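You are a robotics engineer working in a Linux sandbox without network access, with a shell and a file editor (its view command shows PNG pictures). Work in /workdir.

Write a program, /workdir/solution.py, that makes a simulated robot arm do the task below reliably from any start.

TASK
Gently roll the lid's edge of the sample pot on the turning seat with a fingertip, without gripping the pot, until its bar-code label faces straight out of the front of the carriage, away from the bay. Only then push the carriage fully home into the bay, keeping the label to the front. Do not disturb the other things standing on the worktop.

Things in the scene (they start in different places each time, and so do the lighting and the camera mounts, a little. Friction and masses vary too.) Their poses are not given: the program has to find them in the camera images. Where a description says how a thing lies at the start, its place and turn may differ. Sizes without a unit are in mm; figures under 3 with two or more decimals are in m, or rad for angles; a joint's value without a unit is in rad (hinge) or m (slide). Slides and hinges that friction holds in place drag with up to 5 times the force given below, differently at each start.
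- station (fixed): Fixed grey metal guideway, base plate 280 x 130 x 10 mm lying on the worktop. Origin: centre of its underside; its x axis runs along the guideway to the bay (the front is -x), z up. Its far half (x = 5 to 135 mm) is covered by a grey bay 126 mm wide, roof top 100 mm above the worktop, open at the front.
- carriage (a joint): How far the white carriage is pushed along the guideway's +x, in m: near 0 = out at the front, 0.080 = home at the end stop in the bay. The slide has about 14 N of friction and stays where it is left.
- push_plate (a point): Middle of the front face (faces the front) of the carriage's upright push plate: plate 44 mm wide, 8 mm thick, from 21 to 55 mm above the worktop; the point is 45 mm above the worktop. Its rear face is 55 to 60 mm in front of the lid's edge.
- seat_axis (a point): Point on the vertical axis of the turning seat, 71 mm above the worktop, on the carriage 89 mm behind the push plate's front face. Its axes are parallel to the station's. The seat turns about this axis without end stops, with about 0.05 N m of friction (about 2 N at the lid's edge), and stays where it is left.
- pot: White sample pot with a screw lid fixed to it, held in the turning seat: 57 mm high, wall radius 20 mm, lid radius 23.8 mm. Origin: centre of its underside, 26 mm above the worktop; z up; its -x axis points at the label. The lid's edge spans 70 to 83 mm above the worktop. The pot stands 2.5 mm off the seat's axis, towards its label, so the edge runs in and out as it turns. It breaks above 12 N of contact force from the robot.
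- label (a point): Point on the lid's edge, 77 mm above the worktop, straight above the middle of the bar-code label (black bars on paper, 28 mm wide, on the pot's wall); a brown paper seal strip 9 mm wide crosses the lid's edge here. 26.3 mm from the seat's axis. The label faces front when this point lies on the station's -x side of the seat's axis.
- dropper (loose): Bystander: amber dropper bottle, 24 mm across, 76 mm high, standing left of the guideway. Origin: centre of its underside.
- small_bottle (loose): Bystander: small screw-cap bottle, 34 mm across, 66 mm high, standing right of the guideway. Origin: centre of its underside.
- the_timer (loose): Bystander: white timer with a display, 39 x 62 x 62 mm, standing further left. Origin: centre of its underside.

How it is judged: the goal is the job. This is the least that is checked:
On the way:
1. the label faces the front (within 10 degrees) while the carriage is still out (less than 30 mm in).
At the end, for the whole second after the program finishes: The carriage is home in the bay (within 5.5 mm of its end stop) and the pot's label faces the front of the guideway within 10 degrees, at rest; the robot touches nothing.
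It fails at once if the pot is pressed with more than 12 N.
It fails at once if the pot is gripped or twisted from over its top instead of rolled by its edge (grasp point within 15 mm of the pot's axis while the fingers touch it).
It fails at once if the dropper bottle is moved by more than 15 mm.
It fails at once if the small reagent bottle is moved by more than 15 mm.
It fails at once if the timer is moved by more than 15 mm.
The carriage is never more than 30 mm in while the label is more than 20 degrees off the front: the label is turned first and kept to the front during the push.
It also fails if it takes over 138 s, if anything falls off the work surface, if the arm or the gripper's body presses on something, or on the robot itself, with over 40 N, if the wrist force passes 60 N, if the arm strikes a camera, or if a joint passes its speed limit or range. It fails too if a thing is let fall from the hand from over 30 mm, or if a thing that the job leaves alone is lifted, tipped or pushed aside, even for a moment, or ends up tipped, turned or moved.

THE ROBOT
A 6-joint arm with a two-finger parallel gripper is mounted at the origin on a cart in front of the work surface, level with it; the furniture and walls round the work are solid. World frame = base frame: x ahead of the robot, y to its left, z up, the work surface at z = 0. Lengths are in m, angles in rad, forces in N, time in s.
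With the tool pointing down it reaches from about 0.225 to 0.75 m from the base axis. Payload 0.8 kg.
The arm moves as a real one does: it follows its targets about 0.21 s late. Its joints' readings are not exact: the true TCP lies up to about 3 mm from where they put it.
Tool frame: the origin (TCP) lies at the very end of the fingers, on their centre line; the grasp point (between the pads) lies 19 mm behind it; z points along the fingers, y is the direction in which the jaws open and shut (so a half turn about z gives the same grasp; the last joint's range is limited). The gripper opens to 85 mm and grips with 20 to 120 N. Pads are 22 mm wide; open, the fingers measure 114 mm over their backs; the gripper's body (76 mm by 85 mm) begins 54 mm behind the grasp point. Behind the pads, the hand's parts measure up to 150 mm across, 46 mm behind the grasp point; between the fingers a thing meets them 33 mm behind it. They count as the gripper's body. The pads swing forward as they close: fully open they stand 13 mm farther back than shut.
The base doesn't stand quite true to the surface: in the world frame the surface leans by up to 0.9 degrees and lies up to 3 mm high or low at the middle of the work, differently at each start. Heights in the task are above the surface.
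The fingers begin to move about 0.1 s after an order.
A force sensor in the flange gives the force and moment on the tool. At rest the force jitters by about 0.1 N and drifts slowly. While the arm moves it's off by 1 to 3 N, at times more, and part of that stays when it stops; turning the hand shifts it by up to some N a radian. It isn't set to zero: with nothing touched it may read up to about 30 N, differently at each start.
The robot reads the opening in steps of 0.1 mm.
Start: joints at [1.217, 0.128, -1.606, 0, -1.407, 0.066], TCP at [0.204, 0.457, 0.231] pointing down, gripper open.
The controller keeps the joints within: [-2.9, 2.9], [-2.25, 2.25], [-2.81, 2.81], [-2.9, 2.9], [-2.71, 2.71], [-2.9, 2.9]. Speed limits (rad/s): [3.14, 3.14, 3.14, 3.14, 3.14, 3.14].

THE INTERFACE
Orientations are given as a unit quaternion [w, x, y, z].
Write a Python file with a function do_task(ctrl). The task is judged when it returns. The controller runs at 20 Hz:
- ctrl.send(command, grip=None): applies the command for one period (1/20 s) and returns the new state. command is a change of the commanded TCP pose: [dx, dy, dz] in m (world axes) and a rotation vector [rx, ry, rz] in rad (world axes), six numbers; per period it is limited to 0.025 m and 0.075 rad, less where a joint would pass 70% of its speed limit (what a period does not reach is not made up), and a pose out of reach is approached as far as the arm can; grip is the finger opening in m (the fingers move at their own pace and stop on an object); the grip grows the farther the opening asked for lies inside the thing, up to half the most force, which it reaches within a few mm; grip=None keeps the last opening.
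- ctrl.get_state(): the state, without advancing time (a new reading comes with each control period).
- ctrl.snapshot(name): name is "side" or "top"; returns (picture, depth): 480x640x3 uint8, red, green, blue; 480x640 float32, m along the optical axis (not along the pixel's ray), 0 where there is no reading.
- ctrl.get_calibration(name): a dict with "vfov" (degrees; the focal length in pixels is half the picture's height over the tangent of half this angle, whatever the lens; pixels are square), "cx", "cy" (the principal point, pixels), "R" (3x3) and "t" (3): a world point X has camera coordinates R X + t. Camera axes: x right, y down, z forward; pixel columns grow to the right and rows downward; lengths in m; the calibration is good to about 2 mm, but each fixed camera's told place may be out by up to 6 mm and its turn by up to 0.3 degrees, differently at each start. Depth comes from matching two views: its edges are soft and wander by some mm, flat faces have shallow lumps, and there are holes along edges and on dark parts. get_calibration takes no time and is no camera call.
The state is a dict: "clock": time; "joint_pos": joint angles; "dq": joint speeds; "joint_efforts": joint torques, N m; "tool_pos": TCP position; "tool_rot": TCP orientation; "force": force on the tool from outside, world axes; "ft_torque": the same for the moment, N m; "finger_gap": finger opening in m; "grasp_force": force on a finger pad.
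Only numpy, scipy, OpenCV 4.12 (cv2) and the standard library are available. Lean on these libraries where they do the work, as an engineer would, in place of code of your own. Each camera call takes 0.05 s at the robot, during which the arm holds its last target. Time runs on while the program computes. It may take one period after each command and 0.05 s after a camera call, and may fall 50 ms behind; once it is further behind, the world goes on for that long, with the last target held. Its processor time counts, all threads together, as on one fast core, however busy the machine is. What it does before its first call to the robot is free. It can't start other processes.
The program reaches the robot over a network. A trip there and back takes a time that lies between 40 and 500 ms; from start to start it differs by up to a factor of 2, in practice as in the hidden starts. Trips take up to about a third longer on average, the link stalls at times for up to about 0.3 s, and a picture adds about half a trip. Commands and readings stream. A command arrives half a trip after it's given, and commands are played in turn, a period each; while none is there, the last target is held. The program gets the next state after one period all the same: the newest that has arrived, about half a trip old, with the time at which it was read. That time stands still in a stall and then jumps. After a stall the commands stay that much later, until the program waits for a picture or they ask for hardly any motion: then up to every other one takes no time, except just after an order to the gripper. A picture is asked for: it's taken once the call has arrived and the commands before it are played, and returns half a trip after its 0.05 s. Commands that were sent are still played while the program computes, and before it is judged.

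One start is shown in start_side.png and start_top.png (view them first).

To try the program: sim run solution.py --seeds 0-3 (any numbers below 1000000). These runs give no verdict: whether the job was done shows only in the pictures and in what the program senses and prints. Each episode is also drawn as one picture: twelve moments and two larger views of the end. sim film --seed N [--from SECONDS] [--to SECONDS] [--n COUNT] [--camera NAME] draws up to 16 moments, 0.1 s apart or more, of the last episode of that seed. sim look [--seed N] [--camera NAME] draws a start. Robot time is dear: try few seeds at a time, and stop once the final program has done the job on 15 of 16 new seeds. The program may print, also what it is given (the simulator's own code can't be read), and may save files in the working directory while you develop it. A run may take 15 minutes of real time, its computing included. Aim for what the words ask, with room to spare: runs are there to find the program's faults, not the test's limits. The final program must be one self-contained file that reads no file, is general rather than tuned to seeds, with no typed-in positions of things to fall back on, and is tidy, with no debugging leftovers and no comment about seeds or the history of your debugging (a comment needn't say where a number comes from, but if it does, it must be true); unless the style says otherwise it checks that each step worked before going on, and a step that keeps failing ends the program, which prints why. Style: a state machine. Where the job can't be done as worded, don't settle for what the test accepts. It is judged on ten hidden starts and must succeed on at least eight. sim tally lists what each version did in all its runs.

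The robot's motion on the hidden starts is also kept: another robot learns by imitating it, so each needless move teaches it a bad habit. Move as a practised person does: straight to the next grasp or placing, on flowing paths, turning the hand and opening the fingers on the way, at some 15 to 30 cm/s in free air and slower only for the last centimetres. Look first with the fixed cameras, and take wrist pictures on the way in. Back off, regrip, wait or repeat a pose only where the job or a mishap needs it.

View /workdir/start_side.png

View /workdir/start_top.png

```bash
cd /workdir; ls -la; sim --help; sim run --help; sim look --help; sim film --help; nproc; python3 -c "import matplotlib; print(matplotlib.__version__)"
```

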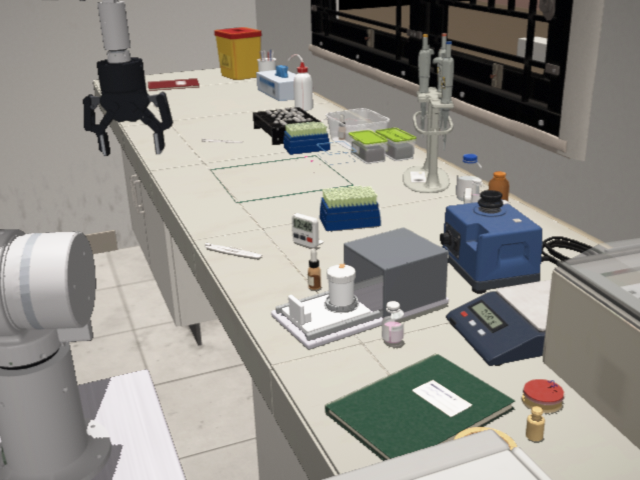

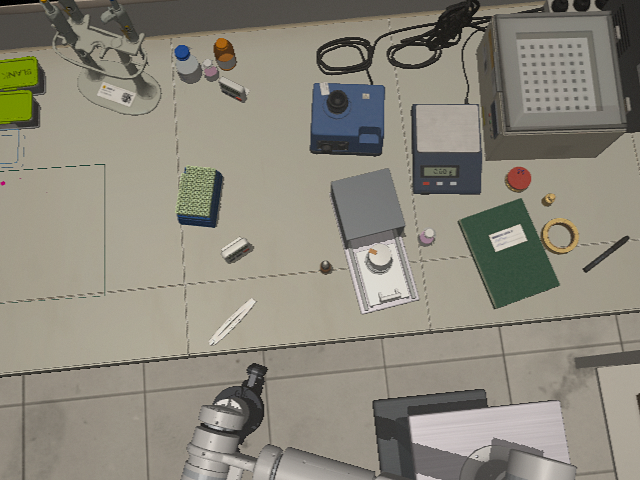

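```text
total 820
drwxr-xr-x  3 agent agent   4096 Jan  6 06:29 .
drwxr-xr-x 23 root  root    4096 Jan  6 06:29 ..
drwxr-xr-x  2 agent agent   4096 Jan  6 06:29 pics
-rw-r--r--  1 agent agent 376257 Jan  1  1970 start_side.png
-rw-r--r--  1 agent agent 449591 Jan  1  1970 start_top.png
usage: sim [-h] {run,look,film,tally} ...

positional arguments:
  {run,look,film,tally}

options:
  -h, --help            show this help message and exit
usage: sim run [-h] [--seeds SEEDS] [--film] program

positional arguments:
  program

options:
  -h, --help     show this help message and exit
  --seeds SEEDS
  --film
usage: sim look [-h] [--seed SEED] [--camera CAMERA]

options:
  -h, --help       show this help message and exit
  --seed SEED
  --camera CAMERA
usage: sim film [-h] [--seed SEED] [--from START] [--to STOP] [--n N]
                [--camera CAMERA]

options:
  -h, --help       show this help message and exit
  --seed SEED
  --from START
  --to STOP
  --n N
  --camera CAMERA
4
Traceback (most recent call last):
  File "<string>", line 1, in <module>
    import matplotlib; print(matplotlib.__version__)
    ^^^^^^^^^^^^^^^^^
ModuleNotFoundError: No module named 'matplotlib'
```

```bash
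cd /workdir; mkdir -p data; cat > cap.py <<'E'
import numpy as np, pickle, os, time
def do_task(ctrl):
    d={}
    d['state']=ctrl.get_state()
    for n in ('top','side'):
        d[n]=[ctrl.snapshot(n) for _ in range(2)]
        d[n+'_cal']=ctrl.get_calibration(n)
        print(ctrl.get_state()['clock'])
    i=0
    while os.path.exists(f'/workdir/data/c{i}.pkl'): i+=1
    pickle.dump(d,open(f'/workdir/data/c{i}.pkl','wb'))
    print(i,d['state'],d['top_cal'],d['side_cal'])
E
time sim run cap.py --seeds 0-3; ls data pics
```

```text
seed 0: ran (3.18 s)
  peaks (forces smoothed over 0.04 s; joint_speed as a share of its limit): {'wrist_N': 0.03, 'joint_speed': 0.0}
  printed:
    0.8
    1.7333
    1 {'clock': 0.0, 'joint_pos': array([ 1.21669690e+00,  1.28620103e-01, -1.60730098e+00,  1.48906352e-04,
           -1.40698642e+00,  6.58861652e-02]), 'dq': array([ 7.19425165e-04, -4.12162756e-04, -1.32303988e-03, -1.04491629e-05,
           -1.02454882e-03,  1.17141955e-04]), 'joint_efforts': array([-2.34308139e-02, -1.57924324e+01,  1.26829587e+01, -5.47633861e-01,
           -2.53724569e-02,  4.69869897e-03]), 'tool_pos': array([0.20364417, 0.45628347, 0.23066281]), 'tool_rot': array([ 3.34377773e-04,  8.38923810e-01,  5.44248476e-01, -5.70781456e-04]), 'force': array([  7.29561766,  13.79141969, -23.08590702]), 'ft_torque': array([ 0.33195519, -0.41631544, -0.14227842]), 'grasp_force': 0.0, 'finger_gap': 0.085386} {'vfov': 40.99473953807829, 'cx': 324.8632506531103, 'cy': 246.50628699595075, 'R': array([[ 0.00257428, -0.99997929, -0.00589787],
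           [-0.98131173, -0.00139133, -0.19241974],
           [ 0.19240755,  0.00628299, -0.98129499]]), 't': array([0.32930333, 0.50949883, 1.29197294])} {'vfov': 35.96159897810207, 'cx': 323.0381084767805, 'cy': 238.7303475733526, 'R': array([[ 0.92558768, -0.37768904, -0.02526728],
           [-0.17138245, -0.35861177, -0.91761956],
           [ 0.3375137 ,  0.85366773, -0.39665591]]), 't': array([-0.33303408,  0.26478383,  0.91784352])}
seed 1: ran (2.88 s)
  peaks (forces smoothed over 0.04 s; joint_speed as a share of its limit): {'wrist_N': 0.02, 'joint_speed': 0.0}
  printed:
    0.675
    1.4667
    0 {'clock': 0.0, 'joint_pos': array([ 1.21671391e+00,  1.28233525e-01, -1.60731198e+00,  1.49404989e-04,
           -1.40699177e+00,  6.59033508e-02]), 'dq': array([-2.36005619e-04,  5.87912699e-05, -1.05927849e-03, -7.84213515e-05,
            1.50415848e-03,  1.06604789e-03]), 'joint_efforts': array([-1.84033515e-01, -1.77308526e+01,  1.27386196e+01, -5.63314549e-01,
            1.30285775e-02,  1.09530381e-02]), 'tool_pos': array([0.20363646, 0.45628751, 0.23085057]), 'tool_rot': array([ 2.23460437e-04,  8.38923961e-01,  5.44248435e-01, -4.22579469e-04]), 'force': array([  1.99001824, -13.31228975,  -5.95745243]), 'ft_torque': array([-0.12874525,  0.06437651, -0.16478764]), 'grasp_force': 0.0, 'finger_gap': 0.085386} {'vfov': 40.99473953807829, 'cx': 324.8632506531103, 'cy': 246.50628699595075, 'R': array([[-0.01899685, -0.99980899,  0.00459488],
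           [-0.98752848,  0.01804472, -0.15640295],
           [ 0.15629016, -0.00750874, -0.98768264]]), 't': array([0.32247897, 0.47092362, 1.30716536])} {'vfov': 35.96159897810207, 'cx': 323.0381084767805, 'cy': 238.7303475733526, 'R': array([[ 0.93060441, -0.36540659, -0.02129452],
           [-0.17842708, -0.4020766 , -0.89805244],
           [ 0.31959225,  0.83953108, -0.43937268]]), 't': array([-0.34453379,  0.25898926,  0.93153558])}
seed 2: ran (3.6 s)
  peaks (forces smoothed over 0.04 s; joint_speed as a share of its limit): {'wrist_N': 0.02, 'joint_speed': 0.0}
  printed:
    0.975
    2.125
    3 {'clock': 0.0, 'joint_pos': array([ 1.21670936e+00,  1.28627666e-01, -1.60730353e+00,  1.46557754e-04,
           -1.40699007e+00,  6.59083360e-02]), 'dq': array([-0.00047817, -0.00050813,  0.00076098,  0.00027787,  0.00047376,
           -0.00105843]), 'joint_efforts': array([ 1.61847491e-02, -1.58729214e+01,  1.26690511e+01, -5.43626621e-01,
           -2.85661924e-02, -8.43617956e-03]), 'tool_pos': array([0.20363838, 0.45628372, 0.23065799]), 'tool_rot': array([ 3.39432639e-04,  8.38926345e-01,  5.44244561e-01, -5.75597789e-04]), 'force': array([ -0.54753753,  -4.93754058, -19.85548646]), 'ft_torque': array([ 0.19032643,  0.26073514, -0.06799431]), 'grasp_force': 0.0, 'finger_gap': 0.085386} {'vfov': 40.99473953807829, 'cx': 324.8632506531103, 'cy': 246.50628699595075, 'R': array([[-0.02893099, -0.99940566, -0.0187435 ],
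           [-0.98126263,  0.03196925, -0.19000424],
           [ 0.19049053,  0.01289528, -0.98160433]]), 't': array([0.33320493, 0.4823246 , 1.31426483])} {'vfov': 35.96159897810207, 'cx': 323.0381084767805, 'cy': 238.7303475733526, 'R': array([[ 0.93107559, -0.36436939, -0.01825359],
           [-0.1577972 , -0.35709946, -0.92064109],
           [ 0.32893508,  0.86006682, -0.38998305]]), 't': array([-0.34638251,  0.28053279,  0.91826643])}
seed 3: ran (3.34 s)
  peaks (forces smoothed over 0.04 s; joint_speed as a share of its limit): {'wrist_N': 0.02, 'joint_speed': 0.0}
  printed:
    0.875
    1.8917
    2 {'clock': 0.0, 'joint_pos': array([ 1.21668952e+00,  1.28625792e-01, -1.60731144e+00,  1.35830402e-04,
           -1.40697552e+00,  6.58995821e-02]), 'dq': array([-0.00049927,  0.00069518, -0.00023614,  0.00036402,  0.00039952,
           -0.00056139]), 'joint_efforts': array([ 2.15205963e-01, -1.58619346e+01,  1.26725828e+01, -5.04056289e-01,
           -2.14334897e-02, -1.65338099e-03]), 'tool_pos': array([0.20365097, 0.45628   , 0.23065581]), 'tool_rot': array([ 3.41117274e-04,  8.38928887e-01,  5.44240648e-01, -5.69024431e-04]), 'force': array([6.55964768, 0.09537904, 0.8504022 ]), 'ft_torque': array([-0.00449377, -0.08625866, -0.03428269]), 'grasp_force': 0.0, 'finger_gap': 0.085386} {'vfov': 40.99473953807829, 'cx': 324.8632506531103, 'cy': 246.50628699595075, 'R': array([[-0.01221122, -0.99988079, -0.00944927],
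           [-0.98167434,  0.01378508, -0.19006701],
           [ 0.19017462,  0.00695516, -0.98172564]]), 't': array([0.324506  , 0.48436821, 1.30687193])} {'vfov': 35.96159897810207, 'cx': 323.0381084767805, 'cy': 238.7303475733526, 'R': array([[ 0.93175948, -0.360884  ,  0.03983722],
           [-0.1134148 , -0.3935292 , -0.91228935],
           [ 0.34490774,  0.84551612, -0.40760415]]), 't': array([-0.34993806,  0.23639916,  0.92397027])}
4 run
data:
c0.pkl
c1.pkl
c2.pkl
c3.pkl

pics:

real	0m13.391s
user	0m0.030s
sys	0m0.005s
```

```bash
cd /workdir; cat > view.py <<'E'
import pickle,numpy as np,cv2,sys
def cloud(dep,c):
    f=240/np.tan(np.radians(c['vfov'])/2)
    v,u=np.mgrid[:480,:640]
    P=np.stack([(u-c['cx'])/f*dep,(v-c['cy'])/f*dep,dep],-1)
    return (P-c['t'])@c['R']
def proj(X,c):
    f=240/np.tan(np.radians(c['vfov'])/2)
    p=c['R']@X+c['t']; return np.array([p[0]/p[2]*f+c['cx'],p[1]/p[2]*f+c['cy']])
if __name__=='__main__':
  for cam in ('top','side'):
    rows=[]
    for i in range(4):
        d=pickle.load(open(f'data/c{i}.pkl','rb'))
        im,dep=d[cam][0]; W=cloud(dep,d[cam+'_cal'])
        u,v=proj(np.array([.53,.2,.04]),d[cam+'_cal']).astype(int)
        s=np.s_[v-100:v+100,u-110:u+110]
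        z=cv2.applyColorMap(np.clip((W[...,2]+.01)/.12*255,0,255).astype(np.uint8),cv2.COLORMAP_TURBO); z[dep==0]=0
        rows.append(np.vstack([im[s][...,::-1],z[s]]))
    cv2.imwrite(f'v_{cam}.png',cv2.resize(np.hstack(rows),None,fx=2.2,fy=2.2,interpolation=cv2.INTER_CUBIC))
E
python3 view.py
```

View /workdir/v_top.png

View /workdir/v_side.png

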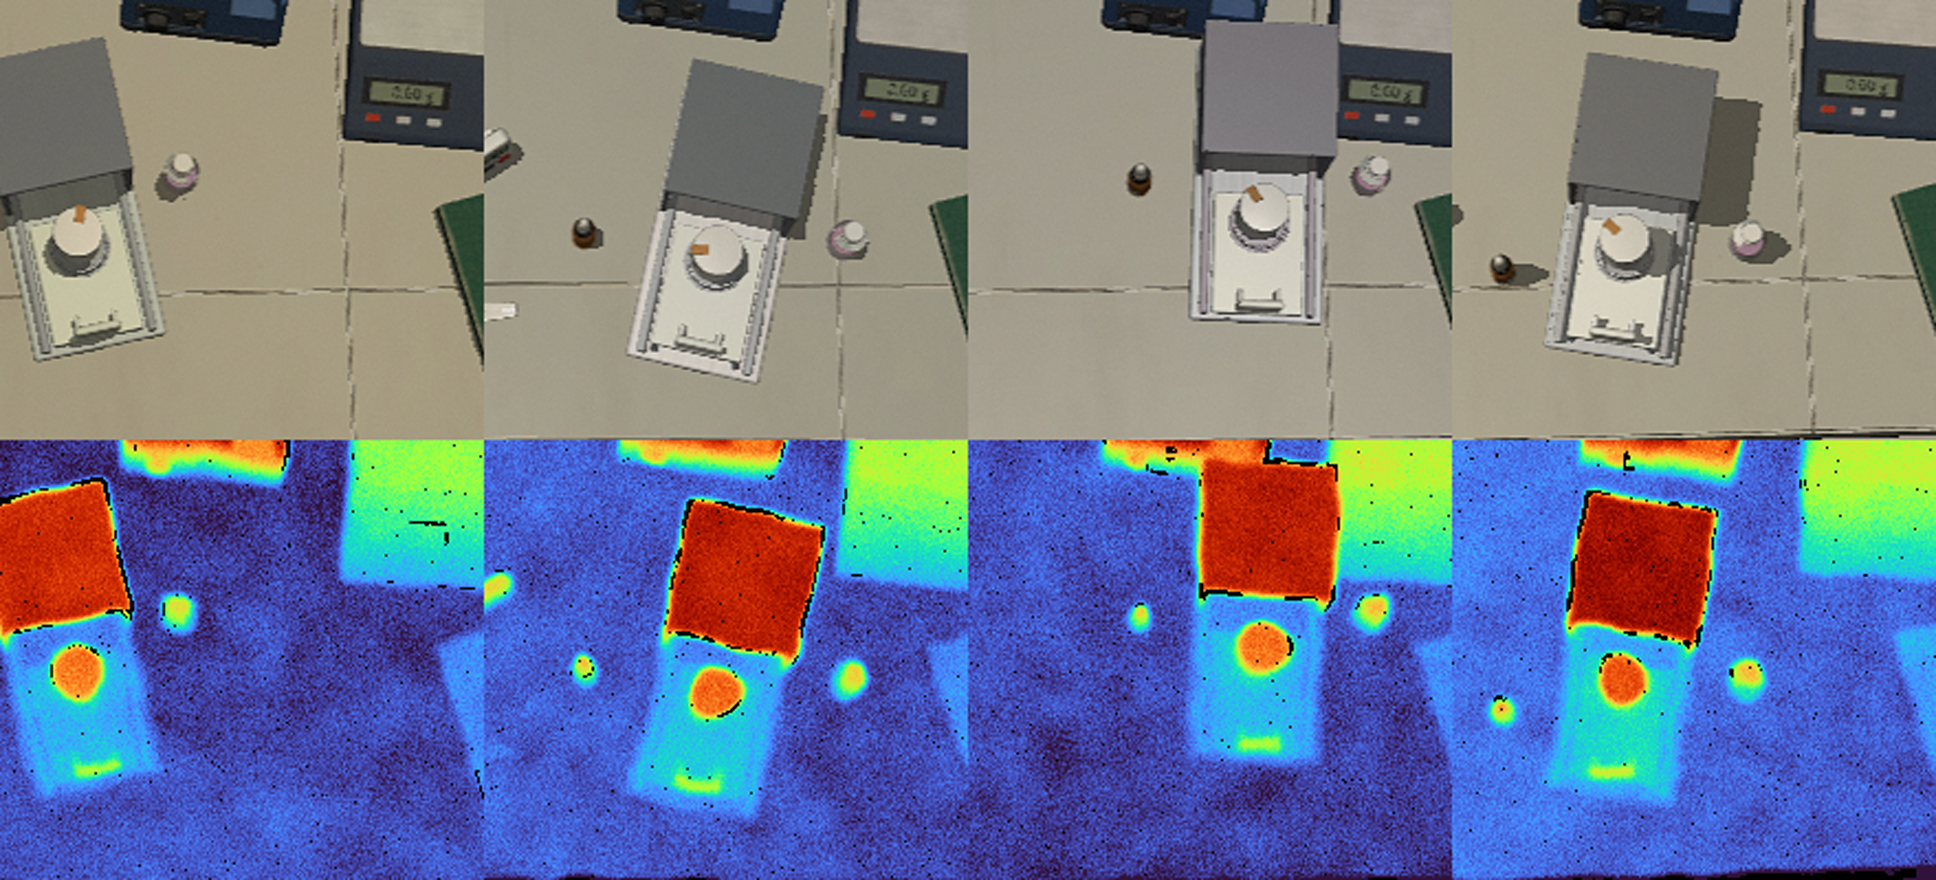

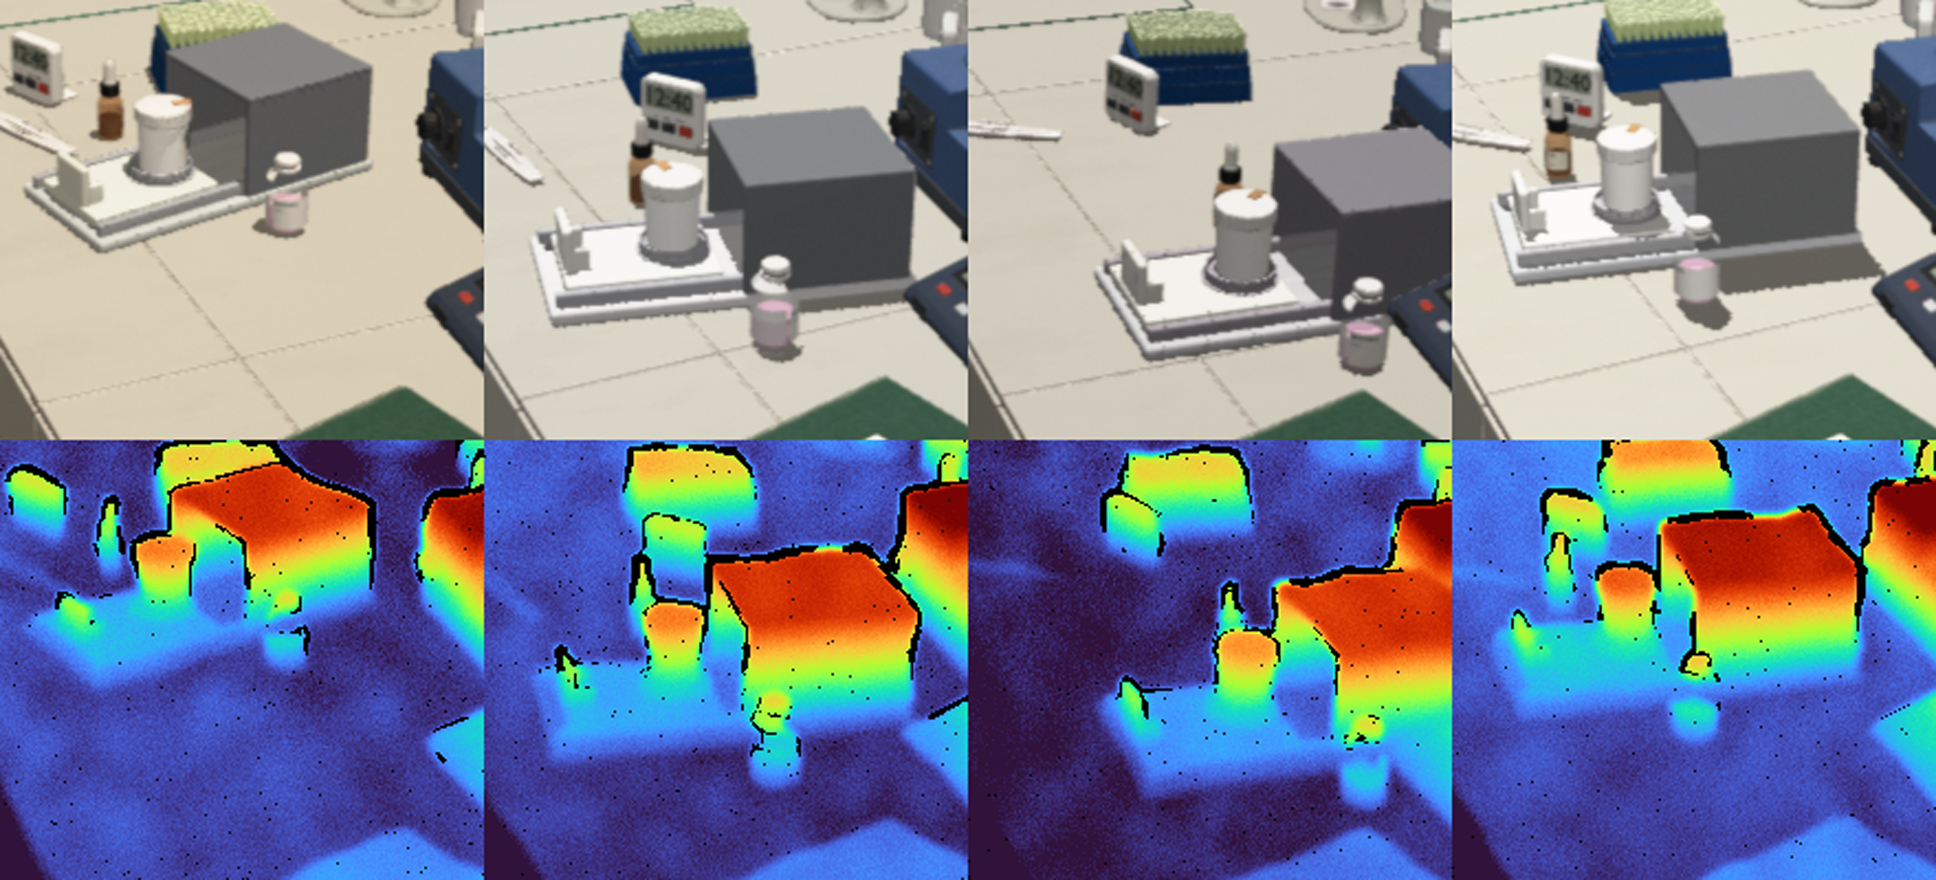

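```bash
cd /workdir; cat > v2.py <<'E'
from view import *
from scipy import ndimage as ndi
rows=[]
for i in range(4):
    d=pickle.load(open(f'data/c{i}.pkl','rb'))
    im,dep=d['top'][0]; W=cloud(dep,d['top_cal'])
    m=(abs(W[...,2]-.083)<.009)&(dep>0)&(abs(W[...,0]-.5)<.08)&(abs(W[...,1]-.25)<.15)
    m=ndi.binary_opening(m,iterations=3); l,n=ndi.label(m)
    cs=[(W[l==k].mean(0),(l==k).sum()) for k in range(1,n+1)]
    c=min(cs,key=lambda a:a[0][0])[0]; print(cs)
    col=[]
    for cam in('top','side'):
        k=d[cam+'_cal']; print(cam,-k['R'].T@k['t'], np.abs(d[cam][0][0].astype(int)-d[cam][1][0]).mean())
        u,v=np.round(proj(c,k)).astype(int)
        col.append(cv2.resize(d[cam][0][0][v-24:v+36,u-30:u+30,::-1],None,fx=8,fy=8,interpolation=cv2.INTER_NEAREST))
    rows.append(np.vstack(col))
cv2.imwrite('v.png',np.hstack(rows))
E
python3 v2.py
```

View /workdir/v.png

```text
[(array([0.51627821, 0.35707392, 0.08057533]), np.int64(293))]
top [0.26687949 0.32373484 1.36323663] 1.3297113715277777
side [ 0.06912381 -0.80381447  0.63454055] 0.5535373263888889
[(array([0.49272021, 0.21644356, 0.08295674]), np.int64(320))]
top [0.2505441  0.32188794 1.3677864 ] 1.3248014322916666
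side [ 0.04384678 -0.81436212  0.59862401] 0.5592654079861111
[(array([0.53535817, 0.15319737, 0.08172061]), np.int64(293))]
top [0.23092059 0.30870076 1.37811845] 1.3335774739583333
side [ 0.03418477 -0.81448884  0.60621911] 0.581123046875
[(array([0.50339529, 0.27543992, 0.08660603]), np.int64(202))]
top [0.23257206 0.30063953 1.3879772 ] 1.3183072916666667
side [ 0.06472554 -0.81580356  0.61005563] 0.5474327256944445
```

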